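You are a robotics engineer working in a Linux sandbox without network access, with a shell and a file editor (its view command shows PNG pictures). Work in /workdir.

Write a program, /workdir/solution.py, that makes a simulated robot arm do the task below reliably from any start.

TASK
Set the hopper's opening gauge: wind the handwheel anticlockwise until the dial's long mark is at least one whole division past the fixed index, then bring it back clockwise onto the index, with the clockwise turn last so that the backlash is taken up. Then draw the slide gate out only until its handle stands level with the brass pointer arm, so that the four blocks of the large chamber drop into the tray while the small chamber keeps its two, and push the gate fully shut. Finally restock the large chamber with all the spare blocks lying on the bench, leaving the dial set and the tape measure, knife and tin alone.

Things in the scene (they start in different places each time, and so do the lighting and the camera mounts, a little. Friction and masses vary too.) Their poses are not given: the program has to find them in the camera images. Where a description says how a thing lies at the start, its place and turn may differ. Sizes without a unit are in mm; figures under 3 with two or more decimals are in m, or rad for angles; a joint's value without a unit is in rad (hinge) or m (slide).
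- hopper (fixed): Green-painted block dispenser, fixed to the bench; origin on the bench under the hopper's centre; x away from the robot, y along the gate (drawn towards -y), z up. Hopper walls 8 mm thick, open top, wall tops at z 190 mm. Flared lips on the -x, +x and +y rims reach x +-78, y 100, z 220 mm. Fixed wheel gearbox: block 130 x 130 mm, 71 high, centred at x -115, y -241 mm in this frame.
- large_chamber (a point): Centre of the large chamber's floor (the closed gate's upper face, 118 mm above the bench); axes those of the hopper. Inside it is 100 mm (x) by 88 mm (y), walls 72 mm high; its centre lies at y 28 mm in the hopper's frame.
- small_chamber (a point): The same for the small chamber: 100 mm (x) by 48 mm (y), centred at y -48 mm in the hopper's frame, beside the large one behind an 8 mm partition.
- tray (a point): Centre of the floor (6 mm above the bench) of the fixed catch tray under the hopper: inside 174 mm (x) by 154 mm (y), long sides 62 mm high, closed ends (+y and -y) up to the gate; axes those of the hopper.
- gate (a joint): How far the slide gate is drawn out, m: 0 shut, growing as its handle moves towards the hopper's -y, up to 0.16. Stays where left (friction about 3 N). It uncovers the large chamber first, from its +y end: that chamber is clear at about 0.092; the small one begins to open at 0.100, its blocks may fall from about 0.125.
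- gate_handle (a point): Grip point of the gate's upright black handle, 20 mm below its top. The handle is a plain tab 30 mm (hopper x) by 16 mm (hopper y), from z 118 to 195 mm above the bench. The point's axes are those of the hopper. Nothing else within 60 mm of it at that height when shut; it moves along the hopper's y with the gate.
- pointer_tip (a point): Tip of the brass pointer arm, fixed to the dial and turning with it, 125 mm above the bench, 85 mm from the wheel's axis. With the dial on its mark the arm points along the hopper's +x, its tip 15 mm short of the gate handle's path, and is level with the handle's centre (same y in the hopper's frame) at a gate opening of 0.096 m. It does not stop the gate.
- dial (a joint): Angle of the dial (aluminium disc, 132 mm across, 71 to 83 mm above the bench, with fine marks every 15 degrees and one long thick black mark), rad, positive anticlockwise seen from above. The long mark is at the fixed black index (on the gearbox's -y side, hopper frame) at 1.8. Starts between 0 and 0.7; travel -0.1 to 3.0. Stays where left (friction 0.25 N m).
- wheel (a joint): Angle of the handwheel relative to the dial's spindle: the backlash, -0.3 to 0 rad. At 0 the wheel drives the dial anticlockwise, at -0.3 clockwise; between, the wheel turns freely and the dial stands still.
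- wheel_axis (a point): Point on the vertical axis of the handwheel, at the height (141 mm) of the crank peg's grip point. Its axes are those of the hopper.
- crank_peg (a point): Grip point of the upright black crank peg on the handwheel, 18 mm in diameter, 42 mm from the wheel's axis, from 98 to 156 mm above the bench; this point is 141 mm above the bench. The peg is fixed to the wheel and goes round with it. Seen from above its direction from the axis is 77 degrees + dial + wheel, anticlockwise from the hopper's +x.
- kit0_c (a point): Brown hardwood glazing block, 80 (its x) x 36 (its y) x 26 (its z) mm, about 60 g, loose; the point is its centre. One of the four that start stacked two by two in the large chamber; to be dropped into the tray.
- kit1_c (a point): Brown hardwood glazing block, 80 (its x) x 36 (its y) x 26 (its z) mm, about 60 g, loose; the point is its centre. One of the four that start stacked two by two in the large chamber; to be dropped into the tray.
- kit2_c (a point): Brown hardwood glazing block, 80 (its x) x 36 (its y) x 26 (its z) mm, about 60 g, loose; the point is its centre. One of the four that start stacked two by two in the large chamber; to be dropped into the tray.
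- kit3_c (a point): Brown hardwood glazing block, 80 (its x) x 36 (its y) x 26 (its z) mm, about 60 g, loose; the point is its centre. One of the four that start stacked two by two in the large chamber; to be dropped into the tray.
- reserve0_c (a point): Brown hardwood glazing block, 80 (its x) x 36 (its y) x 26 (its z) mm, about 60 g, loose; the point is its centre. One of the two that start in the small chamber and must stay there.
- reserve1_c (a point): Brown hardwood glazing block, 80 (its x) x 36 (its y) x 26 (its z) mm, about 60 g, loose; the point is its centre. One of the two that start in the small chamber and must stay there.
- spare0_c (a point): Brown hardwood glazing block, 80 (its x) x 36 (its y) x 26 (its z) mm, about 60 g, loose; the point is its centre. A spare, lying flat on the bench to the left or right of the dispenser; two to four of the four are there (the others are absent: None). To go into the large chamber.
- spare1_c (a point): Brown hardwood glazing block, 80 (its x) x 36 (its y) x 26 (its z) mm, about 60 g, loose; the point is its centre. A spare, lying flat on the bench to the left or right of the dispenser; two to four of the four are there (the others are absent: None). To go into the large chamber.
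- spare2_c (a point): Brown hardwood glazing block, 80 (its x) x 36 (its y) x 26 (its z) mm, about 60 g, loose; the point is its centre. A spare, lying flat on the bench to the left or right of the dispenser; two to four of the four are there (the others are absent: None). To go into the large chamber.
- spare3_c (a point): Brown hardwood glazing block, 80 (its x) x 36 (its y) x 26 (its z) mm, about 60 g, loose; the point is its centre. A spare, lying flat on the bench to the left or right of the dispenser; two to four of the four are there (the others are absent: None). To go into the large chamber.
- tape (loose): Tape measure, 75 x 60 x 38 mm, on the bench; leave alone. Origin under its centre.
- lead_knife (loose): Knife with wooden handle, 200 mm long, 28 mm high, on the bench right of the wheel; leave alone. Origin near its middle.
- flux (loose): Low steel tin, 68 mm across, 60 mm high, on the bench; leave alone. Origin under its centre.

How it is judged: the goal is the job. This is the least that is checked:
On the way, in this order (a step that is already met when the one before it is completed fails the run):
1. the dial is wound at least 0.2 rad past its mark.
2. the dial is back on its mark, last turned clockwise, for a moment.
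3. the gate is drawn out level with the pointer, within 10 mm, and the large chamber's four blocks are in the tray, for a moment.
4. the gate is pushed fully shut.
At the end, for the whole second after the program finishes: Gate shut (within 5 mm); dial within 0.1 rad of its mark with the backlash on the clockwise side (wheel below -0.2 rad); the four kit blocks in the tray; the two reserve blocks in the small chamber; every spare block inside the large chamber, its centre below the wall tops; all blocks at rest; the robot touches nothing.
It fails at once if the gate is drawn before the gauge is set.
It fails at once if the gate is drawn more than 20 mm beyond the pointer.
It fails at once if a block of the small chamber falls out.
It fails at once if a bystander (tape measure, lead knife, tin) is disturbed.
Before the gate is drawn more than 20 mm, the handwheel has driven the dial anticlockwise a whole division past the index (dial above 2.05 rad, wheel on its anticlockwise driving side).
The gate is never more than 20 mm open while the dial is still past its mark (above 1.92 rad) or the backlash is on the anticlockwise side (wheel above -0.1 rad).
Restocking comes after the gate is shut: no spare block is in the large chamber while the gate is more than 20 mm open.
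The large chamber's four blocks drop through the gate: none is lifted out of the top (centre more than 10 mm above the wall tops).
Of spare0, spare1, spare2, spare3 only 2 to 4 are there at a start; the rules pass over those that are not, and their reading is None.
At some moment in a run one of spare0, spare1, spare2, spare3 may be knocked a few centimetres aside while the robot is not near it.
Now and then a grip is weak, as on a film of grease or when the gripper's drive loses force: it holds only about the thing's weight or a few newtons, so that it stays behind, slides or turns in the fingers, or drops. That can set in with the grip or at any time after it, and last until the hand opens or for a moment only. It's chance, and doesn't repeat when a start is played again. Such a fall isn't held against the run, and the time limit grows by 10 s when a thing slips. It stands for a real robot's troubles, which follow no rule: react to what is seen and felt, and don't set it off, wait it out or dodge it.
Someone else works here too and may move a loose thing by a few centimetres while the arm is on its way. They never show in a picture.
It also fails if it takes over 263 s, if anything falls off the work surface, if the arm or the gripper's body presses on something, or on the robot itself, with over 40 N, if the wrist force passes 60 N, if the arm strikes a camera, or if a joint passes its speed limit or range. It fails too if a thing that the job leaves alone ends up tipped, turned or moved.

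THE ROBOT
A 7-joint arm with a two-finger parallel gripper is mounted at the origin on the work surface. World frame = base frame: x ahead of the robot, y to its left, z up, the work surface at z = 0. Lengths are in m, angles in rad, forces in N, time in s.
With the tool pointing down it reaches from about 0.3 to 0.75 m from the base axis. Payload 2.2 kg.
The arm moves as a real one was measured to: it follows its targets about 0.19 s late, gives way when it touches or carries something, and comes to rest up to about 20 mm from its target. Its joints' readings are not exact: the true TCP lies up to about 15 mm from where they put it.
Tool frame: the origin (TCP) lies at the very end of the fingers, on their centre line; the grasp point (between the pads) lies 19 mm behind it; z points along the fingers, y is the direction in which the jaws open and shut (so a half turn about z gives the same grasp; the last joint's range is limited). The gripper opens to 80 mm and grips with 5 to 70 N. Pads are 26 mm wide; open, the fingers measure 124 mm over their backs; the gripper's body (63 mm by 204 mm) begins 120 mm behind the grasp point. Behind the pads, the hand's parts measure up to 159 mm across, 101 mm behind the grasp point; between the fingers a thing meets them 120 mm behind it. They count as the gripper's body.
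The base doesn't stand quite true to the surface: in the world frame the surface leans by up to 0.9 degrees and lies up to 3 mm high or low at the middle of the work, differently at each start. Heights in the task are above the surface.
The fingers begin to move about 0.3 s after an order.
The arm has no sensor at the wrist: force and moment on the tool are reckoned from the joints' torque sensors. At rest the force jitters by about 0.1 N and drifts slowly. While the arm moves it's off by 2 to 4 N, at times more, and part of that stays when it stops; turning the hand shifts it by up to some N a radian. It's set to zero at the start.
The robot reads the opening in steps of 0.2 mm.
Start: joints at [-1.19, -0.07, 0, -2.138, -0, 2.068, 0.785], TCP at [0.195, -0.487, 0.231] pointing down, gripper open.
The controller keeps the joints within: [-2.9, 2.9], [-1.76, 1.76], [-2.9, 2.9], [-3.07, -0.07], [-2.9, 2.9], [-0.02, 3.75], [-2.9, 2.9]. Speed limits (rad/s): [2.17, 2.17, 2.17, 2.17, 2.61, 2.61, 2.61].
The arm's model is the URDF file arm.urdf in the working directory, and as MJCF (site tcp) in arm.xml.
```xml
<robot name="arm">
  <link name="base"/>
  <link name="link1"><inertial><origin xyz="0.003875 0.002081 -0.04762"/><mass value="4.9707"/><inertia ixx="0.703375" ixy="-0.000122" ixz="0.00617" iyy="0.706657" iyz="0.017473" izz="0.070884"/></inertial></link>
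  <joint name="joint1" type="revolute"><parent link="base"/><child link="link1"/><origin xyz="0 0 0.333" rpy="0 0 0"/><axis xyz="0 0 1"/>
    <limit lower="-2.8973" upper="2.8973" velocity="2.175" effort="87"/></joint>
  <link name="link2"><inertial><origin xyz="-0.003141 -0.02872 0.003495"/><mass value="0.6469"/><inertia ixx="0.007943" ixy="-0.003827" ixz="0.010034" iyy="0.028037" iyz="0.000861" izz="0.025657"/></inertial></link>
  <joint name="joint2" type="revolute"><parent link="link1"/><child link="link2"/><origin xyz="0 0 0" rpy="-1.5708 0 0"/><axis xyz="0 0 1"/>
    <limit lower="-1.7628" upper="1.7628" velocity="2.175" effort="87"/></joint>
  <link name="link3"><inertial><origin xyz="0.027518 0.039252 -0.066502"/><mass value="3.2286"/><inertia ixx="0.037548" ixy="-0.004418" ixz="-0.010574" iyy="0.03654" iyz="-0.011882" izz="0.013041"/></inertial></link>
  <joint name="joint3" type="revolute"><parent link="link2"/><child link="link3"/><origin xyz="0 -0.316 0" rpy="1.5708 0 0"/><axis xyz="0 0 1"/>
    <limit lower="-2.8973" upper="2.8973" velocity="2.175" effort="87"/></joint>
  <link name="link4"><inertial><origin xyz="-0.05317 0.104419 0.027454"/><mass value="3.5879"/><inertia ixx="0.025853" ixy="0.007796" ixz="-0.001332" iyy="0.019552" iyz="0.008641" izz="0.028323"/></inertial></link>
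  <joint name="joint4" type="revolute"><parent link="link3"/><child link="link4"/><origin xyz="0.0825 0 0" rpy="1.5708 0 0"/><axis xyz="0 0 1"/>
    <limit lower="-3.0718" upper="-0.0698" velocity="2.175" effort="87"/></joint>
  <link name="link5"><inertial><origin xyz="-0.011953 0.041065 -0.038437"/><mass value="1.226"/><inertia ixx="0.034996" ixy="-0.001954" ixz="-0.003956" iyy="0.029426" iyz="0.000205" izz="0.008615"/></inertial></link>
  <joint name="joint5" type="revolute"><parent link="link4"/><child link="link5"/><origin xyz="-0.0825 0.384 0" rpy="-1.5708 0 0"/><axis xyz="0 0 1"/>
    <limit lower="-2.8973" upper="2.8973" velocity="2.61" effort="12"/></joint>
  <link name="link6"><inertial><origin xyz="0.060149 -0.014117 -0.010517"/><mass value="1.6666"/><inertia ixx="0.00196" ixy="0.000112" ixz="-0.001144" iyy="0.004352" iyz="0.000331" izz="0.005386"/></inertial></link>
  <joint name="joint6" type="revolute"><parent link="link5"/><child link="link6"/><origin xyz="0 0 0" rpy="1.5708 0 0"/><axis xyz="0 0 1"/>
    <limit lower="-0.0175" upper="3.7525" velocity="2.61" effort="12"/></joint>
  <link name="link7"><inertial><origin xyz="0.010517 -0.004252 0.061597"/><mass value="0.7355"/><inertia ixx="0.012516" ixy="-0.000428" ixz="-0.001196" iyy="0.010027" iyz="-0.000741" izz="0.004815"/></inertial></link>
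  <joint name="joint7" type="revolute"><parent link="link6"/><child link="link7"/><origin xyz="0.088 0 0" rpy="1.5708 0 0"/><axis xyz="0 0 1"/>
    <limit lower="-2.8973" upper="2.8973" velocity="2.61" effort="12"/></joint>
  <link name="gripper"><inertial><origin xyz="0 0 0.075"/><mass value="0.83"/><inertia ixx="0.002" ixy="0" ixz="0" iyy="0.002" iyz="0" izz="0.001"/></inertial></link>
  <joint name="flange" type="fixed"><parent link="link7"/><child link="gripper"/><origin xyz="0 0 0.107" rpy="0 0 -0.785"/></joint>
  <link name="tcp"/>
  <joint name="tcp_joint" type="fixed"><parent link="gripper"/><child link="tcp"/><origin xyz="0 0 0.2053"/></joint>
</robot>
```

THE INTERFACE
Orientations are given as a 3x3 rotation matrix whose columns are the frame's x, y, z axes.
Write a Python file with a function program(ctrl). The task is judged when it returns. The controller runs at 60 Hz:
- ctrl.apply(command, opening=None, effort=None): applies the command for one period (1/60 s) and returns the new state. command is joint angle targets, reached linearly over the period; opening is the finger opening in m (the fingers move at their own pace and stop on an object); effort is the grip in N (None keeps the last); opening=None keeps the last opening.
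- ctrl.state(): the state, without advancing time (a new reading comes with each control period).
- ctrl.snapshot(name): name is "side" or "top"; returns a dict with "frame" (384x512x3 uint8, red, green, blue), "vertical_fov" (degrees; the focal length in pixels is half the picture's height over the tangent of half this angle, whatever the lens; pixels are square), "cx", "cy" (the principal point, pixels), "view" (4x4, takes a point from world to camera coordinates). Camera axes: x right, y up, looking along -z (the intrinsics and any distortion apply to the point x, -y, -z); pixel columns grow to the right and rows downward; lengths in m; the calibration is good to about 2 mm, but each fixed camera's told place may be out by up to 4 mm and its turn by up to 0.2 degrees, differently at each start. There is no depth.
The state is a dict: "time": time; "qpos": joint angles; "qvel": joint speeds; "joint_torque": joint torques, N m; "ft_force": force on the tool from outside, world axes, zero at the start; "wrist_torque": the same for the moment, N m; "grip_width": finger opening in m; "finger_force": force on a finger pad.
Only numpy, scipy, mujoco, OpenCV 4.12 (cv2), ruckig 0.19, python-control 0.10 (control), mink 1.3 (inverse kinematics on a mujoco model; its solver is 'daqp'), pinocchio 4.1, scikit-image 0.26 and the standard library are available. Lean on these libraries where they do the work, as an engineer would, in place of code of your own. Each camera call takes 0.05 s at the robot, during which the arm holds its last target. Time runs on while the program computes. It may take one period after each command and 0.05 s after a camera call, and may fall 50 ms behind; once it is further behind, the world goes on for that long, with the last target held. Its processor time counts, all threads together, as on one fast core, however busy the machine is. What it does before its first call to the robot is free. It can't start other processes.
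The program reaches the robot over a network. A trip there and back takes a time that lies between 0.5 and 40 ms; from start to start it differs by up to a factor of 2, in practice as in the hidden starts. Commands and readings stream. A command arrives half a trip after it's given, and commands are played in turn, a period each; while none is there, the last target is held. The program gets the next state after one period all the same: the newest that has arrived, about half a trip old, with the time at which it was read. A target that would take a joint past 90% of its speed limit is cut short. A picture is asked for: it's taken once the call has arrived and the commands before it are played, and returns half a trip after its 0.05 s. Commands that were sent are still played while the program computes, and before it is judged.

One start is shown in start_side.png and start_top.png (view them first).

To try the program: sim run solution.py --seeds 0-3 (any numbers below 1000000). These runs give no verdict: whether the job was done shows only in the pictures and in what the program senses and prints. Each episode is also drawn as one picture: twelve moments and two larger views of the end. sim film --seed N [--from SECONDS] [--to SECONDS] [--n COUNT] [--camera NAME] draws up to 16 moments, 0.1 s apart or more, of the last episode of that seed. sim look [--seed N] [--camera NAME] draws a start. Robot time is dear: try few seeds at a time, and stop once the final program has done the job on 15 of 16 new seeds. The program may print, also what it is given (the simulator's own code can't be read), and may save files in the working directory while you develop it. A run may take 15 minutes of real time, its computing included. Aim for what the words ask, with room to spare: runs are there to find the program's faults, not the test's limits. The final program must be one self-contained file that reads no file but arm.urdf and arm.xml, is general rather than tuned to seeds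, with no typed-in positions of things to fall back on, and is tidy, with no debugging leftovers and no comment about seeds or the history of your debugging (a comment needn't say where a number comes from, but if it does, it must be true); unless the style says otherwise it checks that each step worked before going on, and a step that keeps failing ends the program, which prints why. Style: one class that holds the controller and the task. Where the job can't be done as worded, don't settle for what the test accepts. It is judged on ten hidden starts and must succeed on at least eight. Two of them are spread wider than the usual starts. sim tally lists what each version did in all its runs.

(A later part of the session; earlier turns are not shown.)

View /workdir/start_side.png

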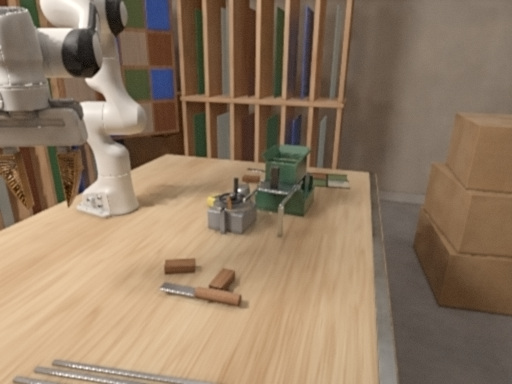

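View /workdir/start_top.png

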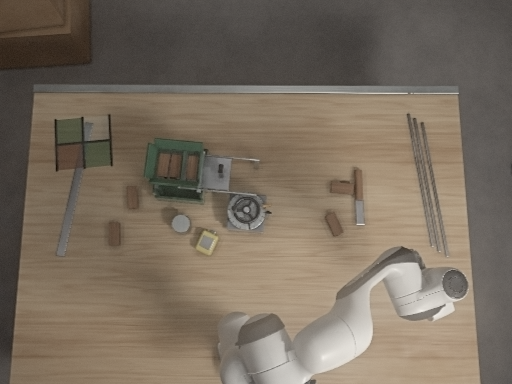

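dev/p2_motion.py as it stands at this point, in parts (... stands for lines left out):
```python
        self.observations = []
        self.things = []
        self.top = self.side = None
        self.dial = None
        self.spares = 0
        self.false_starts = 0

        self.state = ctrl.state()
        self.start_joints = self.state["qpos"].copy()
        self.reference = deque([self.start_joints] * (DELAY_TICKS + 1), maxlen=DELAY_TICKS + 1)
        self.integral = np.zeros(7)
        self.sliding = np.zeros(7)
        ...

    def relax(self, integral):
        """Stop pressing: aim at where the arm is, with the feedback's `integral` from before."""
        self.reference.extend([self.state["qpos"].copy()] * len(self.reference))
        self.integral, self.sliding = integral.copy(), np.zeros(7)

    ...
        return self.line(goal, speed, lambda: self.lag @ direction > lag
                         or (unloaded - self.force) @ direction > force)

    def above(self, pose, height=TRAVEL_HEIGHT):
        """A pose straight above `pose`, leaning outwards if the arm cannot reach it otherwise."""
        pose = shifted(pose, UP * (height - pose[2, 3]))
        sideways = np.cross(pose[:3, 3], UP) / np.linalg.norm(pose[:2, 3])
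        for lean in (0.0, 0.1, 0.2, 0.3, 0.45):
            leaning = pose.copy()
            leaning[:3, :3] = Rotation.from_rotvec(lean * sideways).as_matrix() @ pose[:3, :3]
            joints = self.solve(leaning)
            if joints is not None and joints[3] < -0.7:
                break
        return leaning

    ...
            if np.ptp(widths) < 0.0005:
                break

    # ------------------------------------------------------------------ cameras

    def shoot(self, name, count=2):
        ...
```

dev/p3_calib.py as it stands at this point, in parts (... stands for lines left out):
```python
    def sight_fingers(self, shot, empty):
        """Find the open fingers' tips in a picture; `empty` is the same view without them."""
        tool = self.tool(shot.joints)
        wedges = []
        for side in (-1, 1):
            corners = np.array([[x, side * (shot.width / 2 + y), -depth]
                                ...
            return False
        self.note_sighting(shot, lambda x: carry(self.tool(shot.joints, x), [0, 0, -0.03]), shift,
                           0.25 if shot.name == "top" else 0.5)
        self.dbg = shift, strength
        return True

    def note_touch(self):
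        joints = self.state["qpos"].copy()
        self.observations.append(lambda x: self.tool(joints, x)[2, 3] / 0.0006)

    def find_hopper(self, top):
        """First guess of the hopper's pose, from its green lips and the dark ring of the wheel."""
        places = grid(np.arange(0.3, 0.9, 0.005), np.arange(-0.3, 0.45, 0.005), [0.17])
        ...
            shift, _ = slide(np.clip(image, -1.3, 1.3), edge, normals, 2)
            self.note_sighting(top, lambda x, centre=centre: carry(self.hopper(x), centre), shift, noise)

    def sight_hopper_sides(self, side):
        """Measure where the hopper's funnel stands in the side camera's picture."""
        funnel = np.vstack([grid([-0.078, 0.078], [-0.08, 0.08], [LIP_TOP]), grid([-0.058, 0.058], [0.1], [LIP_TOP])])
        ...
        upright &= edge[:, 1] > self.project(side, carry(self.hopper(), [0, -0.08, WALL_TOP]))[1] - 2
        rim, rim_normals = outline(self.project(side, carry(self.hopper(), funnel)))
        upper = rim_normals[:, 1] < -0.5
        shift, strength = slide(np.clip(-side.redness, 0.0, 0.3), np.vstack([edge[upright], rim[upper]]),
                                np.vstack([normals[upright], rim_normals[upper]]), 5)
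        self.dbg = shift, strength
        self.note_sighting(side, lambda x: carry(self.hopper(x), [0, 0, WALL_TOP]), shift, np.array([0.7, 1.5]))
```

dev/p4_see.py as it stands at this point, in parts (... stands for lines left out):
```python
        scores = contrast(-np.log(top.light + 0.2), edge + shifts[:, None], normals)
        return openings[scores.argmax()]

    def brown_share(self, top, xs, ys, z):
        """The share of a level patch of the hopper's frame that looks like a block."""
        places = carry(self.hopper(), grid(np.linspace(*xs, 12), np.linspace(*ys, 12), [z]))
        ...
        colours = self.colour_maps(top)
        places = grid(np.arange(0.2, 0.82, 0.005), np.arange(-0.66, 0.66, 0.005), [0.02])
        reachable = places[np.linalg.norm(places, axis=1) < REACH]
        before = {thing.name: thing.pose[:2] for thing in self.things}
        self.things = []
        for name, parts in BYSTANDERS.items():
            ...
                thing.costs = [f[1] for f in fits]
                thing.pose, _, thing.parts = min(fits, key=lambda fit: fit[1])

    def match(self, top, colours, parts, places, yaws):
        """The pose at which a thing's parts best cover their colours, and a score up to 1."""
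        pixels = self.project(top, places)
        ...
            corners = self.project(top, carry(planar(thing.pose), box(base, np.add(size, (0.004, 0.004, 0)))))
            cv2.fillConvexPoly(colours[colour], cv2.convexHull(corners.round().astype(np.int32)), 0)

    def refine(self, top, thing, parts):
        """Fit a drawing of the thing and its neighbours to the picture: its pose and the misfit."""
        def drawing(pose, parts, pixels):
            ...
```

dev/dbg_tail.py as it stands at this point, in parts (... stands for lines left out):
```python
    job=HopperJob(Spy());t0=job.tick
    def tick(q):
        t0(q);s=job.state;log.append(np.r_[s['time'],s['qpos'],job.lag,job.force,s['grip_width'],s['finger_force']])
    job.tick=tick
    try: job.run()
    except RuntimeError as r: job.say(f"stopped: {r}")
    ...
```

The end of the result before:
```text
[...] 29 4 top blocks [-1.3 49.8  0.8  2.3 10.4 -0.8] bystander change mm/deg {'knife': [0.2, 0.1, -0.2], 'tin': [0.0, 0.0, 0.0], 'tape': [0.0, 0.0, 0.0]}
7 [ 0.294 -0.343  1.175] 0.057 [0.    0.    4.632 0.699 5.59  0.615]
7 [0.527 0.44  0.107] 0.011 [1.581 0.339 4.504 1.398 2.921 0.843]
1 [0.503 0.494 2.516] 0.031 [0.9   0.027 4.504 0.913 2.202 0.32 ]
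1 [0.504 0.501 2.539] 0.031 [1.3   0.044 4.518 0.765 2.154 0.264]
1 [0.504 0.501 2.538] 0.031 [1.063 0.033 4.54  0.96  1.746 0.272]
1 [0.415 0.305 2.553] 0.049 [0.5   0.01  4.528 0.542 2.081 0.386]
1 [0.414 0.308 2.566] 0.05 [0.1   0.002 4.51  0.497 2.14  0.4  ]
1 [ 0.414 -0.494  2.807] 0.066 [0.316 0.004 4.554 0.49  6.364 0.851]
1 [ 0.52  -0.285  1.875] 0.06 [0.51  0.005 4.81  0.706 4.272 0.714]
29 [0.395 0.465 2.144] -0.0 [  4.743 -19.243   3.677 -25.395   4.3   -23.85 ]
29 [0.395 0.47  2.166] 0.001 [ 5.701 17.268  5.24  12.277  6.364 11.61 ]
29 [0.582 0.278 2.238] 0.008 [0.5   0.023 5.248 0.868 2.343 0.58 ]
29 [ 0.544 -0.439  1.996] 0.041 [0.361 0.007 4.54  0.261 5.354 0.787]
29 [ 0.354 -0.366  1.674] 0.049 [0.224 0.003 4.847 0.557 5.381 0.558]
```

```bash
cd /workdir; cat > dev/p5_task.py <<'E'

    # ------------------------------------------------------------------ the task

    def run(self):
        self.calibrate()
        self.set_gauge()
        self.dispense()
        self.restock()
        dial, gate = self.read_dial(self.top), self.read_gate(self.top)
        if abs(dial - DIAL_MARK) > 0.07 or gate > 0.004:
            raise RuntimeError(f"the dial ({dial:.2f}) or the gate ({1000 * gate:.0f} mm) has moved")
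        self.say("done")

    def look(self, side):
        """Put the arm out of the way on one side of the bench and take fresh pictures."""
        self.rise()
        posture = PARK_POSTURE * [side, 1, 1, 1, 1, 1, 1]
        posture[6] = np.clip(self.reference[-1][6], -0.8, 2.4)
        self.swing(posture, speed=0.9)
        self.top, self.side = self.shoot("top"), self.shoot("side")

    def calibrate(self):
        """Find the dispenser, and tie the arm's readings, the cameras and the bench together."""
        top, side = self.shoot("top", 4), self.shoot("side")
        self.find_hopper(top)
        for _ in range(2):
            self.observations.clear()
            self.sight_dispenser(top)
            self.refit()
        self.sight_funnel(side)
        self.survey(top)
        self.opening = 0.05
        self.touch_bench((0.25, -0.50), side)
        sighted = self.show_fingers(SHOW_POSTURES[:2], top)
        self.touch_bench((0.58, -0.46), side)
        sighted += self.show_fingers(SHOW_POSTURES[2:], top)
        self.touch_bench((0.25, 0.44))
        if sighted < 4:
            raise RuntimeError("the fingers are not to be seen from above")
        self.look(LEFT)
        self.say(f"hopper at {self.estimate[HOPPER].round(3)}, {self.spares} spares")

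    def show_fingers(self, postures, empty):
        """Hold the fingers out to the top camera; returns how often it saw them."""
        sighted = 0
        for posture in postures:
            self.swing(posture)
            self.settle(0.003, 0.4)
            sighted += self.sight_fingers(self.shoot("top"), empty)
        self.refit()
        return sighted

    def touch_bench(self, near, empty_side=None):
        """Feel for the bench at a clear spot, where the side camera may sight the fingers too."""
        spot = self.clear_spot(near, 0.09)
        yaw = easy_yaw(spot, 0.3)
        self.travel(self.above(hand(spot, yaw)))
        self.line(hand(spot + UP * 0.03, yaw), 0.35)
        self.settle(0.0015, 0.3)
        if empty_side is not None:
            self.sight_fingers(self.shoot("side"), empty_side)
        if self.feel(hand(spot - UP * 0.03, yaw), 0.03):
            raise RuntimeError("the fingers do not meet the bench")
        joints = self.state["qpos"].copy()
        self.observations.append(lambda estimate: self.tool(joints, estimate)[2, 3] / 0.0006)
        self.rise()
        self.refit()

    def clear_spot(self, near, room):
        """The spot on the bench closest to `near` that has `room` all round it."""
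        steps = np.arange(-0.24, 0.241, 0.02)
        spots = np.r_[near, 0.0] + grid(steps, steps, [0.0])
        spots = spots[(np.abs(np.linalg.norm(spots, axis=1) - 0.57) < 0.16) & (spots[:, 0] > 0.22)]
        body = circle(0.11 - room / 2, 0.139 - room, ROUND)
        found = clearance(spots[:, None] + np.vstack([np.zeros(3), body]), self.obstacles())
        return spots[np.argmax(10 * np.minimum(found, room) - np.linalg.norm(spots[:, :2] - near, axis=1))]

    def take(self, grasp, top, width):
        """Come down over the peg or the handle, whose top is at `top`. True if it is then held."""
        self.opening = HANDLE_OPENING
        self.travel(self.above(grasp))
        self.line(at_height(grasp, top + 0.012), 0.25)
        self.settle(0.0015, 0.5)
        if not self.feel(grasp, 0.05, lag=0.004):
            self.say("the fingers came down on something")
            return False
        self.give_way = lambda _: np.eye(3)
        self.fingers(0.0)
        self.relax(self.integral)
        return self.gripping(width)

    def let_go(self):
        """Leave the peg or the handle without pushing on it."""
        self.give_way = lambda _: np.eye(3)
        self.hold(0.2)
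        self.fingers(HANDLE_OPENING)
        self.relax(self.integral)
        self.give_way = None
        self.line(shifted(self.aim(), UP * 0.04), 0.15)

    # ------------------------------------------------------------------ gauge

    def set_gauge(self):
        """Wind the dial past its mark and bring it back clockwise, until the pictures agree."""
        past_mark, on_mark = DIAL_MARK + 2 * DIVISION, DIAL_MARK - BACKLASH
        give = 0.025  # how much farther the hand must go than the dial follows
        wound = False
        dial, turn = self.read_gauge()
        for _ in range(4):
            wound = wound and dial > DIAL_MARK + DIAL_TOLERANCE
            stops = [on_mark - give] if wound else [past_mark, on_mark - give]
            reached = self.crank(np.clip(turn, dial - BACKLASH, dial), stops)
            wound = wound or (len(reached) > 0 and reached[0] > DIAL_MARK + 1.5 * DIVISION)
            self.look(LEFT)
            dial, turn = self.read_gauge()
            if len(reached) == len(stops):
                if wound and abs(dial - DIAL_MARK) <= DIAL_TOLERANCE and turn - dial < -0.17:
                    return
                give = np.clip(dial - BACKLASH - reached[-1], -0.1, 0.12)
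        raise RuntimeError("the gauge cannot be set")

    def read_gauge(self):
        dial = self.read_dial(self.top)
        turn = self.read_wheel(self.top, self.side, dial)
        self.say(f"dial at {dial:.3f}, wheel at {turn - dial:.2f}")
        return dial, turn

    def crank(self, turn, stops):
        """Take the peg at `turn` and wind it to each of `stops`; returns the turns the hand reached."""
        axis = carry(self.hopper(), WHEEL_AXIS)
        # The hand turns with the wheel, its jaws along the peg's path as nearly as the wrist allows.
        low, high = min(turn, *stops), max(turn, *stops)
        centred = np.arctan2(axis[1], axis[0]) + WRIST_MIDDLE - (low + high) / 2
        slack = WRIST_RANGE - 0.15 - (high - low) / 2
        offset = centred + np.clip(wrap(self.estimate[HOPPER][2] + PEG_PHASE - centred, np.pi), -slack, slack)

        def at(turn):
            return hand(self.peg(turn, PEG_TOP - 0.024), turn + offset)

        def hand_turn():
            x, y, _ = carry(np.linalg.inv(self.hopper()), self.tool()[:3, 3]) - WHEEL_AXIS
            return 1.0 + wrap(np.arctan2(y, x) - PEG_PHASE - 1.0)

        def lost():
            return not self.gripping(2 * PEG_RADIUS)

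        reached = []
        if self.take(at(turn), PEG_TOP, 2 * PEG_RADIUS):
            unloaded = self.integral.copy()
            self.give_way = lambda position: [(position - axis) * [1, 1, 0] / PEG_ARM, UP]
            for stop in stops:
                start = hand_turn()
                sense = np.sign(stop - start)
                if abs(stop - start) > 0.15:
                    self.follow(map(at, np.linspace(start, stop - 0.08 * sense, 12)[1:]), 0.04, lost)
                    start = stop - 0.08 * sense
                # The arm yields to the dial's friction: aim beyond, and stop on the angle reached.
                if not lost():
                    self.follow(map(at, np.linspace(start, stop + 0.25 * sense, 4)[1:]), 0.005,
                                lambda: lost() or (stop - hand_turn()) * sense < 0.008)
                if lost():
                    self.say("the grip on the peg gave way")
                    break
                self.hold(0.15)
                reached.append(hand_turn())
            self.relax(unloaded)
        self.let_go()
        self.say(f"wheel wound to {np.round(reached, 3)}")
        return reached

    # ------------------------------------------------------------------ gate

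    def dispense(self):
        """Draw the gate level with the pointer and shut it, until the large chamber is empty."""
        level = GATE_DRAW - POINTER_ARM * np.sin(self.read_dial(self.top) - DIAL_MARK)
        gate, drawn, emptied = self.read_gate(self.top), False, False
        for _ in range(4):
            drawn |= self.work_gate(gate, None if emptied else level, shake=drawn)
            self.look(self.next_side())
            gate, covered = self.read_gate(self.top), self.covered(LARGE_Y, 0.07, 0.145)
            self.say(f"gate {1000 * gate:.1f} mm open, large chamber {covered:.0%} covered")
            if self.covered(SMALL_Y, 0.03, 0.17) < 0.3:
                raise RuntimeError("the small chamber has lost its blocks")
            emptied = drawn and covered < 0.1 and gate < 0.02
            if emptied and gate < 0.003:
                return
        raise RuntimeError("the large chamber cannot be emptied and shut")

    def work_gate(self, gate, level, shake):
        """Take the handle at opening `gate`, draw it to `level` if given, and shut it. True if drawn."""
        across, along = self.hopper()[:3, 0], self.hopper()[:3, 1]
        place = carry(self.hopper(), [0.0, HANDLE_Y - gate, HANDLE_TOP - 0.032])
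        if not self.take(hand(place, easy_yaw(place, self.estimate[HOPPER][2])), HANDLE_TOP, HANDLE_SIZE[1]):
            self.let_go()
            return False
        unloaded, shut = self.integral.copy(), shifted(self.aim(), along * gate)
        self.give_way = lambda _: [across, UP]

        def opening():
            return (shut[:3, 3] - self.tool()[:3, 3]) @ along

        def lost():
            return not self.gripping(HANDLE_SIZE[1])

        drawn = False
        if level is not None:
            # Blocks that did not drop the time before are shaken loose.
            for goal in [level - 0.03, level + 0.003] * (2 * shake) or [level - 0.008, level]:
                if not lost():
                    self.line(shifted(shut, -along * goal), 0.05, lost)
            self.hold(1.2)
            self.say(f"gate drawn {1000 * opening():.1f} mm, pointer at {1000 * level:.1f} mm")
            drawn = not lost() and abs(opening() - level) < 0.006
            self.relax(unloaded)
        if not lost() and opening() > 0.012:
            self.feel(shifted(shut, -along * 0.008), 0.05, lag=0.014, force=22.0)
        if not lost() and opening() < 0.02:
            self.feel(shifted(shut, along * 0.012), 0.015, lag=0.006, force=14.0)
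        self.relax(unloaded)
        self.let_go()
        return drawn

    # ------------------------------------------------------------------ restocking

    def next_side(self):
        """The side of the bench from which the next spare is likely to be taken."""
        return LEFT if any(block.pose[1] > 0 for block in self.blocks()) else RIGHT

    def restock(self):
        """Put the spares into the large chamber one by one, looking afresh before each."""
        setbacks = 0
        while True:
            self.survey(self.top)
            placed = self.spares - len(self.blocks())
            self.say(f"{len(self.blocks())} of {self.spares} spares on the bench")
            self.check_chamber(placed)
            if not self.blocks():
                return
            if setbacks > 8:
                raise RuntimeError("the spares cannot all be placed")
            block, plan = self.choose_block()
            if plan is None:
                self.drag(block)
            elif self.pick(block, plan):
                if block.size[2] == BLOCK[0]:
                    self.lay_down(block.pose[:2], np.pi / 2)
                elif self.place(block, plan, -1 if placed % 2 else 1):
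                    self.things = [thing for thing in self.things if thing is not block]
            setbacks += any(thing is block for thing in self.things)
            self.look(self.next_side())

    def check_chamber(self, placed):
        """Make sure that the spares which have left the bench lie inside the large chamber."""
        span = np.linspace(-0.05, 0.05, 9)
        elsewhere = np.vstack([grid([-0.066, 0.066], 1.4 * span, [0.205]), grid(span, [0.088], [0.205]),
                               grid(span, 0.8 * span - 0.128, [0.14]), WHEEL_AXIS + grid(span, span, [0.11])])
        if self.brown(self.top, elsewhere).sum() > 8:
            raise RuntimeError("a spare has fallen onto the dispenser")
        if self.brown(self.side, grid(0.9 * span, [LARGE_Y], [0.206, 0.212])).mean() > 0.4:
            raise RuntimeError("a spare sticks out of the large chamber")
        if not self.blocks() and self.covered(LARGE_Y, 0.07, 0.15) < 0.25 * min(placed, 2):
            raise RuntimeError("a spare is neither on the bench nor in the large chamber")

    def choose_block(self):
        """The block that is easiest to take, and its grasp (None if all are hemmed in)."""
        def ease(option):
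            block, plan = option
            return -1.0 if plan is None else plan.merit + 0.01 * np.sign(self.reference[-1][0] * block.pose[1])

        return max(((block, self.plan_grasp(block, block.pose)) for block in self.blocks()), key=ease)

    def plan_grasp(self, block, pose, pitches=(0.0, -0.3, 0.3, -0.55, 0.55)):
        """The best grasp of a block lying at `pose` that keeps the hand clear; None if there is none."""
        _, width, height = block.size
        obstacles = self.obstacles(but=block)
        frame = planar([*pose[:2], easy_yaw(pose, pose[2])])
        options = grid([0.0, -0.008, 0.008, -0.016, 0.016], pitches, [0.018, 0.013])
        holds = np.array([hand([shift, 0.0, height - depth + 0.006 * abs(pitch)], 0.0, pitch)
                          for shift, pitch, depth in options])
        grasps = frame @ holds
        awkwardness = np.abs(options - [0.0, 0.0, 0.018]) @ [0.25, 0.008, 0.3]
        plans = []
        for gap in (0.014, 0.009, 0.005):
            points = hand_points(width + 2 * gap) @ grasps[:, :3, :3].transpose(0, 2, 1)
            room = clearance(points + grasps[:, None, :3, 3], obstacles)
            merit = np.minimum(room, 0.012) + 0.4 * gap - awkwardness
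            plans += [SimpleNamespace(grasp=grasps[i], held=holds[i], opening=width + 2 * gap, merit=merit[i])
                      for i in np.flatnonzero(room > ROOM)]
        for plan in sorted(plans, key=lambda plan: -plan.merit)[:30]:
            if self.within_reach(plan.grasp) and self.chamber_frame(plan.held) is not None:
                return plan
        return None

    def chamber_frame(self, held):
        """The block's frame in the large chamber, turned so that the arm reaches; None if it cannot."""
        middle = carry(self.hopper(), [0.0, LARGE_Y, 0.0])
        yaw = easy_yaw(middle, self.estimate[HOPPER][2])
        for frame in (planar([*middle[:2], yaw]), planar([*middle[:2], yaw + np.pi])):
            pose = at_height(frame @ held, LIP_TOP + 0.012)
            if self.within_reach(shifted(pose, 0.023 * self.hopper()[:3, 1])):
                return frame
        return None

    def pick(self, block, plan):
        """Grasp a block and lift it. True if it is in the hand."""
        _, width, height = block.size
        self.say(f"taking the block at {block.pose.round(3)}")
        self.opening = plan.opening
        self.travel(self.above(plan.grasp))
        self.line(at_height(plan.grasp, height + 0.065), 0.3)
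        if self.moved(block):
            self.say("the block has been moved")
            return False
        self.line(at_height(plan.grasp, height + 0.014), 0.15)
        self.settle()
        if not self.feel(plan.grasp, 0.04):
            self.say("the fingers came down on something")
            return False
        self.settle(patience=0.4)
        self.fingers(0.0)

        def firm():
            return self.gripping(width) and self.state["finger_force"] > 0.6 * GRIP

        # Ease the block away from whatever it lies against before lifting it.
        carried = np.vstack([footprint(block), carry(plan.grasp, hand_points(width))])
        steps = circle(0.005, 0.0, ROUND)
        away = steps[clearance(carried + steps[:, None], self.obstacles(but=block)).argmax()]
        if firm():
            self.line(shifted(plan.grasp, away + UP * 0.008), 0.05)
        if firm():
            self.rise()
        if firm():
            return True
        self.say("the grip is weak" if self.gripping(width) else "the block is not in the fingers")
        if self.gripping(width) and self.aim()[2, 3] > height + 0.03:
            self.lay_down(block.pose[:2], np.arctan2(-plan.held[2, 0], plan.held[0, 0]))
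        else:
            self.fingers(min(plan.opening, self.state["grip_width"] + 0.01))
        return False

    def moved(self, block):
        """Whether the side camera, if it sees the block, shows that it has shifted since the survey."""
        corners = carry(planar(block.pose), box((0, 0, 0), block.size))
        edge, normals = outline(self.project(self.side, corners))
        shift, before = slide(self.side.redness, edge, normals, 2)
        redness = self.shoot("side", 1).redness
        _, best = slide(redness, edge + shift, normals, 4)
        return before > 0.025 and best - contrast(redness, edge + shift, normals) > 0.2 * before

    def place(self, block, plan, half):
        """Drop the held block into one half (+1 or -1 along y) of the large chamber. True if done."""
        width, held = block.size[1], plan.held
        frame = self.chamber_frame(held)

        def at(gap, tips):
            """The block level and `gap` from the wall, with the fingertips at height `tips`."""
            beside = half * (CHAMBER_WIDTH / 2 - width / 2 - gap) * self.hopper()[:3, 1]
            return at_height(shifted(frame @ held, beside), tips + PAD_WIDTH / 2 * abs(held[2, 0]))

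        self.travel(self.above(at(0.008, LIP_TOP)))
        for tips in (LIP_TOP + 0.006, LIP_TOP - 0.012):
            self.line(at(0.008, tips), 0.15)
            self.settle(0.0015, 0.3)
            if not self.gripping(width):
                self.say("the block slipped out")
                return False
            seen = self.inspect(held, block.size)
            change = np.linalg.solve(held, seen)
            if np.linalg.norm(change[:3, 3]) < 0.007 and abs(change[0, 2]) < 0.15:
                break
            self.say(f"the block sits {1000 * np.linalg.norm(change[:3, 3]):.0f} mm and "
                     f"{np.arccos(change[0, 0]):.2f} rad off in the fingers")
            held = seen
            pitch = np.arctan2(-held[2, 0], held[0, 0])
            if abs(pitch) > 0.7 or not self.within_reach(at(0.008, tips)):
                self.lay_down(block.pose[:2], pitch)
                return False
            self.line(at(0.008, tips), 0.1)
        if not self.feel(at(0.007, WALL_TOP - 0.001), 0.06, lag=0.004):
            self.say("the block met the hopper early")
        self.feel(at_height(at(0.0035, WALL_TOP), self.aim()[2, 3]), 0.03)
        self.fingers(width + 0.007)
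        return True

    def inspect(self, held, size):
        """The tool's pose in the held block's frame, as seen from the side against the green lip."""
        shot, tool = self.shoot("side"), self.tool()
        pixels = self.project(shot, tool[:3, 3]).round() + grid(np.arange(-26, 27), np.arange(-12, 22))
        seen, behind = sample(shot.red, pixels), sample(self.side.red, pixels)
        fingers = np.max([coverage(pixels, self.project(shot, carry(tool, finger(size[1], side))))
                          for side in (LEFT, RIGHT)], axis=0)
        corners = box((0, 0, 0), size)

        def slipped(change):
            """`held`, once the block has slid along and down and has turned about the pads."""
            pivot = held[:3, 3] + UP * 0.008
            return rigid([0, change[2], 0], pivot + [change[0], 0, change[1]]) @ shifted(held, -pivot)

        def misfit(change):
            block = carry(tool @ np.linalg.inv(slipped(change)), corners)
            cover = coverage(pixels, self.project(shot, block)) * (1 - fingers)
            layers = np.column_stack([behind * (1 - fingers - cover), fingers, cover])
            return np.r_[layers @ nnls(layers, seen)[0] - seen, change * [2.0, 6.0, 0.2]]

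        guesses = grid(np.arange(-0.04, 0.041, 0.01), [0.0, 0.008], np.arange(-1.5, 1.51, 0.3))
        guess = min(guesses, key=lambda change: np.sum(misfit(change) ** 2))
        fit = least_squares(lambda step: misfit(guess + step), np.zeros(3), x_scale=[0.01, 0.01, 0.3],
                            ftol=1e-3, max_nfev=10)
        return slipped(guess + fit.x)

    def lay_down(self, near, pitch):
        """Lay the held block, which is level when the hand leans by `pitch`, on a clear spot."""
        self.say("laying the block down to take it afresh")
        spot = self.clear_spot(near, 0.1)
        yaw = easy_yaw(spot, np.arctan2(spot[1], spot[0]) + np.pi / 2)
        pose = hand(spot, yaw, np.clip(pitch, -0.65, 0.65))
        self.rise(TRAVEL_HEIGHT + 0.035)
        self.travel(self.above(pose, TRAVEL_HEIGHT + 0.035))
        self.line(at_height(pose, 0.09), 0.3)
        self.settle(0.0015, 0.3)
        self.feel(at_height(pose, 0.016), 0.04)
        self.fingers(0.06)

    def drag(self, block):
        """Press on a hemmed-in block with the shut fingers and slide it to where it can be grasped."""
        obstacles, corners = self.obstacles(but=block), footprint(block)
        press = np.r_[block.pose[:2], block.size[2]]
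        hands = [hand(press, easy_yaw(press, block.pose[2] + turn), pitch, roll)
                 for pitch, roll in ((0, 0), (-0.25, 0), (0.25, 0)) for turn in ROUND[:6]]
        points = np.array([carry(pose, hand_points(0.0)) for pose in hands])
        start_room = clearance(corners, obstacles)
        options = []
        for direction in circle(1.0, 0.0, ROUND):
            hand_room = clearance(points, obstacles)
            for distance in np.arange(0.01, 0.121, 0.01):
                shift = direction * distance
                hand_room = np.minimum(hand_room, clearance(points + shift, obstacles))
                room = clearance(corners + shift, obstacles)
                if room < min(start_room + 0.4 * distance, 0.012) or hand_room.max() < ROOM:
                    break
                plan = self.plan_grasp(block, block.pose + shift, (0.0,))
                if plan is not None:
                    choice = np.argmax(np.minimum(hand_room, 0.015) - 1e-4 * np.arange(len(hands)))
                    options.append((min(plan.merit, 0.015) - 0.03 * distance, shift, hands[choice]))
                    if plan.merit > 0.015:
                        break
        if not options:
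            raise RuntimeError(f"the block at {block.pose[:2].round(3)} is hemmed in")
        _, shift, pose = max(options, key=lambda option: option[0])
        self.say(f"sliding the block at {block.pose.round(3)} by {shift[:2].round(3)}")
        self.opening = 0.0
        self.travel(self.above(pose))
        self.line(shifted(pose, UP * 0.04), 0.3)
        if self.moved(block):
            self.say("the block has been moved")
            return
        self.settle()
        unloaded = self.integral.copy()
        if self.feel(shifted(pose, UP * -0.01), 0.035):
            self.say("the block is no longer there")
            return
        self.give_way = lambda _: UP
        self.line(shifted(self.aim(), UP * -0.014), 0.05)
        self.line(shifted(self.aim(), shift), 0.04)
        self.hold(0.3)
        self.give_way = None
        self.relax(unloaded)


def program(ctrl):
    job = HopperJob(ctrl)
    try:
        job.run()
    except RuntimeError as reason:
        job.say(f"stopped: {reason}")
E
python - <<'E'
def edit(f,*pairs):
    s=open(f).read()
    for a,b in pairs:
        assert a in s,(f,a);s=s.replace(a,b)
    open(f,'w').write(s)
def cut(f,a,b,new=''):
    s=open(f).read();i=s.index(a);k=s.index(b,i) if b else len(s);open(f,'w').write(s[:i]+new+s[k:])
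f='dev/p5_task.py'
edit(f,("pitch, roll)\n                 for pitch, roll in ((0, 0), (-0.25, 0), (0.25, 0)) for","pitch)\n                 for pitch in (0.0, -0.25, 0.25) for"))
f='dev/p1_head.py'
edit(f,("np.array([1.3, -0.2","np.array([1.42, -0.2"),("UP = np.array([0.0, 0.0, 1.0])\n","UP = np.array([0.0, 0.0, 1.0])\nROUND = np.linspace(0, 2 * np.pi, 12, endpoint=False)\n"),
("GRIP = 35.0\n","GRIP = 35.0\nDIAL_TOLERANCE = 0.035\n"),
("def hand(position, yaw, pitch=0.0, roll=0.0):","def hand(position, yaw, pitch=0.0):"),(" about the jaw axis and `roll` across it."," about the jaw axis."),("np.pi + roll]","np.pi]"),
("def wrap(",'''def at_height(pose, z):
    return shifted(pose, UP * (z - pose[2, 3]))


def wrap('''),
("def grid(",'''def easy_yaw(position, yaw):
    """Of the two yaws that give the same grasp, the one nearer the middle of the wrist's range."""
    middle = np.arctan2(position[1], position[0]) + WRIST_MIDDLE
    return middle + wrap(yaw - middle, np.pi)


def grid('''),
("def hand_points(",'''def finger(opening, side):
    """Corners of one finger, in the tool frame."""
    return np.array([(x, side * (opening / 2 + y), -depth)
                     for depth, thickness in zip(FINGER_DEPTH, FINGER_THICKNESS)
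                     for y in (0.0, thickness) for x in (-PAD_WIDTH / 2, PAD_WIDTH / 2)])


def footprint(block):
    return carry(planar(block.pose), grid(np.linspace(-0.5, 0.5, 9), [-0.5, 0.0, 0.5], [0.0]) * block.size)


def hand_points('''),
("    angles = np.linspace(0, 2 * np.pi, 12, endpoint=False)\n    wrist = [circle(radius, -depth, angles)","    wrist = [circle(radius, -depth, ROUND)"),
("LARGE_Y, SMALL_Y = 0.028, -0.048","LARGE_Y, SMALL_Y, CHAMBER_WIDTH = 0.028, -0.048, 0.088"),("CHAMBER_WIDTH = 0.088\nDISP","DISP"))
f='dev/p2_motion.py'
edit(f,("        self.dial = None\n",""),("        self.false_starts = 0\n",""),
("        self.start_joints = self.state[\"qpos\"].copy()\n",""),("[self.start_joints]","[self.state[\"qpos\"].copy()]"),
("    def above(",'''    def within_reach(self, pose):
        """Whether the arm gets to a pose without stretching out straight or twisting its elbow."""
        joints = self.solve(pose)
        return joints is not None and joints[3] < -0.55 and abs(joints[2]) < 0.3

    def above('''),
("        pose = shifted(pose, UP * (height - pose[2, 3]))","        pose = at_height(pose, height)"),
("            joints = self.solve(leaning)\n            if joints is not None and joints[3] < -0.7:\n","            if self.within_reach(leaning):\n"),
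("    # ------------------------------------------------------------------ cameras",'''    def gripping(self, width):
        """Whether something `width` wide is between the fingers, whose soft pads give a little."""
        return -0.007 < self.state["grip_width"] - width < 0.003

    # ------------------------------------------------------------------ cameras'''))
f='dev/p3_calib.py'
cut(f,"        wedges = []","        tip, root","        wedges = [self.project(shot, carry(tool, finger(shot.width, side))) for side in (LEFT, RIGHT)]\n")
cut(f,"    def note_touch","    def find_hopper")
edit(f,("        self.dbg = shift, strength\n",""),("sight_hopper_sides","sight_funnel"),("        shift, strength = slide(np.clip(-side.redness, 0.0, 0.3), np.vstack([edge[upright], rim[upper]]),\n                                np","        shift, _ = slide(np.clip(-side.redness, 0.0, 0.3), np.vstack([edge[upright], rim[upper]]),\n                         np"))
f='dev/p4_see.py'
cut(f,"    def brown_share","    # ----",'''    def brown(self, shot, points):
        """Which points of the hopper's frame look like a block, rather than like paint or steel."""
        return sample(shot.redness, self.project(shot, carry(self.hopper(), points))) > -0.02

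    def covered(self, y, width, z):
        """The share of the chamber at `y` in which the top camera sees blocks."""
        patch = grid(np.linspace(-0.03, 0.04, 12), y + width * np.linspace(-0.5, 0.5, 12), [z])
        return self.brown(self.top, patch).mean()

''')
cut(f,"        before = {thing","    def match(",'''        before = {thing.name: thing.pose for thing in self.things}
        self.things = []
        for name, parts in BYSTANDERS.items():
            yaws = np.arange(0, {"knife": 2 * np.pi, "tape": np.pi, "tin": 0.1}[name], np.pi / 24)
            near = places if name == "knife" else reachable
            if name in before:
                near = near[np.linalg.norm(near[:, :2] - before[name][:2], axis=1) < 0.1]
            pose, score = self.match(top, colours, parts, near, yaws)
            if score < 0.25:
                if name not in before:
                    raise RuntimeError(f"the {name} is not to be seen")
                pose = before[name]
            self.enter(top, colours, name, pose, parts)
        flat, _, on_end = postures = [[("brown", (0, 0, 0), size)] for size in BLOCK_POSTURES]
        for parts, least in ((flat, 0.64), (on_end, 0.75)):
            while len(self.blocks()) < 4:
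                pose, score = self.match(top, colours, parts, reachable, np.arange(0, np.pi, np.pi / 18))
                if score < least:
                    break
                self.enter(top, colours, "block", pose, parts)
        for thing in self.things:
            if thing.name == "knife":
                thing.pose, _ = self.refine(top, thing, thing.parts)
            elif thing.name == "block":
                fits = [(*self.refine(top, thing, parts), parts) for parts in postures]
                thing.pose, _, thing.parts = min(fits, key=lambda fit: fit[1])
                thing.size = thing.parts[0][2]
        self.spares = max(self.spares, len(self.blocks()))

''')
cut(f,"    def blot(","    def refine(",'''    def enter(self, top, colours, name, pose, parts):
        """Add a thing to the list, and take it out of the colour maps."""
        self.things.append(SimpleNamespace(name=name, pose=pose, parts=parts))
        for colour, base, size in parts:
            corners = self.project(top, carry(planar(pose), box(base, np.add(size, (0.004, 0.004, 0)))))
            cv2.fillConvexPoly(colours[colour], cv2.convexHull(corners.round().astype(np.int32)), 0)

''')
E
cat dev/p[1-5]_*.py > dev/core.py; cat > dev/plans.py <<'E'
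import sys,time,pickle;sys.path.insert(0,'dev')
from core import *;from fake import Fake
np.set_printoptions(precision=3,suppress=True,linewidth=200)
class Stop(Exception):pass
def stop(*a,**k): raise Stop
for sd in range(40):
    F=Fake(sd);j=HopperJob(F);top=j.top=j.shoot('top',2);j.side=j.shoot('side');j.find_hopper(top);j.sight_dispenser(top);j.refit();j.sight_funnel(j.side);j.refit();j.survey(top);j.travel=stop
    j.check_chamber(0);assert j.covered(SMALL_Y,.03,.17)>.6 and j.covered(LARGE_Y,.07,.145)>.7
    for b in j.blocks():
        t=time.time();p=j.plan_grasp(b,b.pose);assert b.size[2]==.026
        if p is None:
            try:j.drag(b)
            except Stop: print(sd,'      ',round(time.time()-t,2))
            except RuntimeError as e: print(sd,'   !!!',e)
print('ok')
E
python dev/plans.py
sed -i "s/^    job.tick=tick/    job.tick=tick;i0=job.inspect\n    def insp(h,z):\n        r=i0(h,z);c=np.linalg.solve(h,r);job.say(f'  in hand {(c[:3,3]*1000).round(1)} {c[0,2]:.2f}');return r\n    job.inspect=insp/" dev/dbg_tail.py
time dev/go.sh 100 101 102 103; python dev/slip.py 100 101 102 103
```

View /tmp/p.png

```text
[  0.0 s] sliding the block at [0.522 0.348 0.134] by [0.   0.08]
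7        0.48
[  0.0 s] sliding the block at [0.592 0.404 0.328] by [0.   0.03]
9        0.58
ok
seed 100: ran (153.86 s, 1.6 s of it while the program computed)
  peaks (forces smoothed over 0.04 s; joint_speed as a share of its limit): {'wrist_N': 12.57, 'joint_speed': 0.59}; upsets: ['spare3 knocked at 7.6 s']
  printed:
    [ 40.0 s] hopper at [ 0.606  0.228 -0.099], 4 spares
    [ 40.0 s] dial at 0.504, wheel at -0.13
    [ 54.5 s] wheel wound to [2.326 1.474]
    [ 57.4 s] dial at 1.821, wheel at -0.27
    [ 67.3 s] gate drawn 94.3 mm, pointer at 94.2 mm
    [ 75.5 s] gate 1.0 mm open, large chamber 0% covered
    [ 75.5 s] 4 of 4 spares on the bench
    [ 75.5 s] taking the block at [0.43  0.474 0.612]
    [ 86.9 s]   in hand [ 6.1  0.  -2.3] 0.01
    [ 92.0 s] 3 of 4 spares on the bench
    [ 92.0 s] taking the block at [0.495 0.403 0.281]
    [103.9 s]   in hand [12.4  0.  -1.3] -0.00
    [103.9 s] the block sits 12 mm and 0.00 rad off in the fingers
    [105.6 s]   in hand [ 0.2  0.  -0.8] 0.07
    [111.2 s] 2 of 4 spares on the bench
    [111.2 s] taking the block at [ 0.37  -0.35   2.974]
    [123.2 s]   in hand [ 8.4  0.  -2.8] 0.01
    [123.2 s] the block sits 9 mm and 0.01 rad off in the fingers
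    [124.9 s]   in hand [-0.1  0.  -4.7] 0.07
    [130.5 s] 1 of 4 spares on the bench
    [130.5 s] taking the block at [ 0.626 -0.327  1.48 ]
    [144.9 s]   in hand [ 5.8  0.  -6.1] 0.05
    [144.9 s] the block sits 8 mm and 0.05 rad off in the fingers
    [146.8 s]   in hand [ 0.1 -0.   1. ] 0.04
    [152.3 s] 0 of 4 spares on the bench
    [152.3 s] done
    est [  0.7   2.6   3.8  -5.   25.2 -10.2  -0.   -1.8   5.3  -0.2 606.3 228.5 -99.4  -0.7  -1.7   2.2   2.4  -0.8  -2.7  -0.7  -0.5  -0.6  -0.2  -0.3   1.9]
    res [ 0.9  0.7 -0.3  1.2 -0.1 -0.2  1.4 -0.5 -2.2  2.7 -2.3 -0.6  0.7 -0.4  0.1  0.8  0.8  0.2 -0.1  0.   0.4 -0.   0.4  1.1 -2.  -0.5 -0.3 -0.6  0.2 -0.3  0.1]
seed 100 drawn, picture: /workdir/pics/film_54_100.png
1 run
seed 101: ran (132.04 s, 2.38 s of it while the program computed)
  peaks (forces smoothed over 0.04 s; joint_speed as a share of its limit): {'wrist_N': 11.57, 'joint_speed': 0.57}; upsets: ['spare0 knocked at 28.5 s']
  printed:
    [ 39.8 s] hopper at [0.602 0.118 0.074], 2 spares
    [ 39.8 s] dial at 0.094, wheel at -0.12
    [ 54.6 s] wheel wound to [2.327 1.472]
    [ 57.8 s] dial at 1.831, wheel at -0.32
    [ 67.8 s] gate drawn 93.8 mm, pointer at 93.4 mm
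    [ 76.2 s] gate 0.0 mm open, large chamber 0% covered
    [ 76.2 s] 2 of 2 spares on the bench
    [ 76.2 s] taking the block at [0.553 0.372 1.896]
    [ 79.7 s] the block has been moved
    [ 82.5 s] 2 of 2 spares on the bench
    [ 82.5 s] taking the block at [0.553 0.372 1.888]
    [ 85.7 s] the block has been moved
    [ 88.5 s] 2 of 2 spares on the bench
    [ 88.5 s] taking the block at [0.553 0.372 1.895]
    [ 91.6 s] the block has been moved
    [ 94.4 s] 2 of 2 spares on the bench
    [ 94.4 s] taking the block at [0.553 0.373 1.886]
    [ 97.6 s] the block has been moved
    [100.4 s] 2 of 2 spares on the bench
    [100.4 s] taking the block at [0.553 0.372 1.888]
    [103.6 s] the block has been moved
    [106.4 s] 2 of 2 spares on the bench
    [106.4 s] taking the block at [0.553 0.372 1.891]
    [109.6 s] the block has been moved
    [112.3 s] 2 of 2 spares on the bench
    [112.3 s] taking the block at [0.553 0.372 1.889]
    [115.5 s] the block has been moved
    [118.3 s] 2 of 2 spares on the bench
    [118.3 s] taking the block at [0.553 0.372 1.888]
    [121.5 s] the block has been moved
    [124.3 s] 2 of 2 spares on the bench
    [124.3 s] taking the block at [0.553 0.372 1.888]
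    [127.5 s] the block has been moved
    [130.3 s] 2 of 2 spares on the bench
    [130.3 s] stopped: the spares cannot all be placed
    est [  3.7   4.5   2.6  -3.1  26.7  -9.4  -0.   -6.8 -14.7  -2.7 601.7 118.3  74.1   0.3   0.5   1.4   0.3   0.6  -4.   -0.1   0.2  -0.8  -1.2   0.4   1.4]
    res [ 0.7  0.1  0.3  0.5  0.6 -0.3 -0.2  0.1  0.6 -0.3 -1.  -0.4  0.4  0.  -0.5  0.4  2.7 -0.4 -1.1  0.2  0.1  0.4  0.8 -0.1 -0.5 -0.2  0.1  0.4 -0.4 -0.3 -0.2]
seed 101 drawn, picture: /workdir/pics/film_56_101.png
1 run
seed 102: ran (163.68 s, 1.71 s of it while the program computed)
  peaks (forces smoothed over 0.04 s; joint_speed as a share of its limit): {'wrist_N': 10.99, 'joint_speed': 0.57}; upsets: ['spare0 was moved 26 mm at 3.8 s', 'spare2 knocked at 10.1 s']
  printed:
    [ 40.2 s] hopper at [ 0.665  0.163 -0.024], 4 spares
    [ 40.2 s] dial at 0.274, wheel at -0.09
    [ 55.0 s] wheel wound to [2.324 1.479]
    [ 58.1 s] dial at 1.784, wheel at -0.30
    [ 68.2 s] gate drawn 98.1 mm, pointer at 97.4 mm
    [ 76.7 s] gate -0.5 mm open, large chamber 0% covered
    [ 76.7 s] 4 of 4 spares on the bench
    [ 76.7 s] taking the block at [0.496 0.412 0.496]
    [ 88.0 s]   in hand [  1.    0.  -12.1] -0.04
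    [ 88.0 s] the block sits 12 mm and 0.04 rad off in the fingers
    [ 89.8 s]   in hand [-1.  -0.   1.4] 0.04
    [ 94.8 s] 3 of 4 spares on the bench
    [ 94.8 s] taking the block at [0.413 0.334 1.115]
    [106.1 s]   in hand [  1.2   0.  -10.5] -0.03
    [106.1 s] the block sits 11 mm and 0.03 rad off in the fingers
    [107.8 s]   in hand [-0.4 -0.   3.1] 0.04
    [113.2 s] 2 of 4 spares on the bench
    [113.2 s] taking the block at [ 0.357 -0.284  2.295]
    [120.5 s] the grip is weak
    [124.0 s] 2 of 4 spares on the bench
    [124.0 s] taking the block at [ 0.353 -0.284  2.307]
    [135.6 s]   in hand [  1.1   0.  -13. ] -0.04
    [135.6 s] the block sits 13 mm and 0.04 rad off in the fingers
    [137.3 s]   in hand [-0.9 -0.   1.4] 0.05
    [142.8 s] 1 of 4 spares on the bench
    [142.8 s] taking the block at [ 0.544 -0.428  0.229]
    [155.0 s]   in hand [  1.4   0.  -10. ] -0.04
    [155.0 s] the block sits 10 mm and 0.04 rad off in the fingers
    [156.7 s]   in hand [-0.7 -0.   3. ] 0.07
    [162.1 s] 0 of 4 spares on the bench
    [162.1 s] done
    est [  4.9   4.4   2.   -2.8  24.1  -8.3   0.    8.   -1.8  -1.7 665.2 162.8 -24.    0.9   2.4   1.1  -0.7   1.   -1.8   0.3   0.7  -1.4  -1.4   0.5   2.3]
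    res [ 0.3  0.3  1.4 -0.1  0.4  0.2 -0.2  0.5  1.  -0.9 -0.7 -0.7  0.9  3.  -0.5 -0.1  0.5  1.1 -1.5 -0.2 -1.4  0.3  1.   1.4 -1.9 -0.1 -0.1  1.6 -0.2 -1.4  0.1]
seed 102 drawn, picture: /workdir/pics/film_53_102.png
1 run
seed 103: ran (138.94 s, 1.15 s of it while the program computed)
  peaks (forces smoothed over 0.04 s; joint_speed as a share of its limit): {'wrist_N': 11.47, 'joint_speed': 0.57}; upsets: ['spare0 was moved 18 mm at 3.5 s', 'spare3 knocked at 21.9 s']
  printed:
    [ 40.0 s] hopper at [0.527 0.043 0.16 ], 2 spares
    [ 40.0 s] dial at 0.321, wheel at -0.19
    [ 54.8 s] wheel wound to [2.327 1.472]
    [ 58.2 s] dial at 1.835, wheel at -0.32
    [ 67.6 s] wheel wound to [1.434]
    [ 71.0 s] dial at 1.803, wheel at -0.33
    [ 80.9 s] gate drawn 95.5 mm, pointer at 95.7 mm
    [ 89.5 s] gate 0.5 mm open, large chamber 0% covered
    [ 89.5 s] 2 of 2 spares on the bench
    [ 89.5 s] taking the block at [0.587 0.241 2.101]
    [ 97.6 s] the grip is weak
    [101.3 s] 2 of 2 spares on the bench
    [101.3 s] taking the block at [0.59  0.241 2.092]
    [113.8 s]   in hand [ 1.4 -0.   1.4] -0.01
    [119.4 s] 1 of 2 spares on the bench
    [119.4 s] taking the block at [ 0.449 -0.499  2.951]
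    [131.8 s]   in hand [ 1.9  0.  -1.9] -0.05
    [137.4 s] 0 of 2 spares on the bench
    [137.4 s] done
    est [ -0.6  -2.8   5.8 -10.2  28.9  -8.    0.   -0.2  -7.9  -1.2 527.1  43.  160.2   0.3   4.4   0.7  -3.3   0.7  -3.5   1.8   0.6  -2.2  -2.6   4.8   0.7]
    res [ 1.   0.6 -0.6  0.8 -0.2 -0.5  0.2  0.1  0.5 -0.4 -1.3 -0.6  0.5  0.2 -0.9  1.4  6.3 -0.2 -1.3  0.4  0.7  0.8  0.9  1.  -3.  -0.1 -0.2 -1.2  0.5  0.1  0.1]
seed 103 drawn, picture: /workdir/pics/film_55_103.png
1 run

real	2m28.462s
user	0m0.147s
sys	0m0.049s
```

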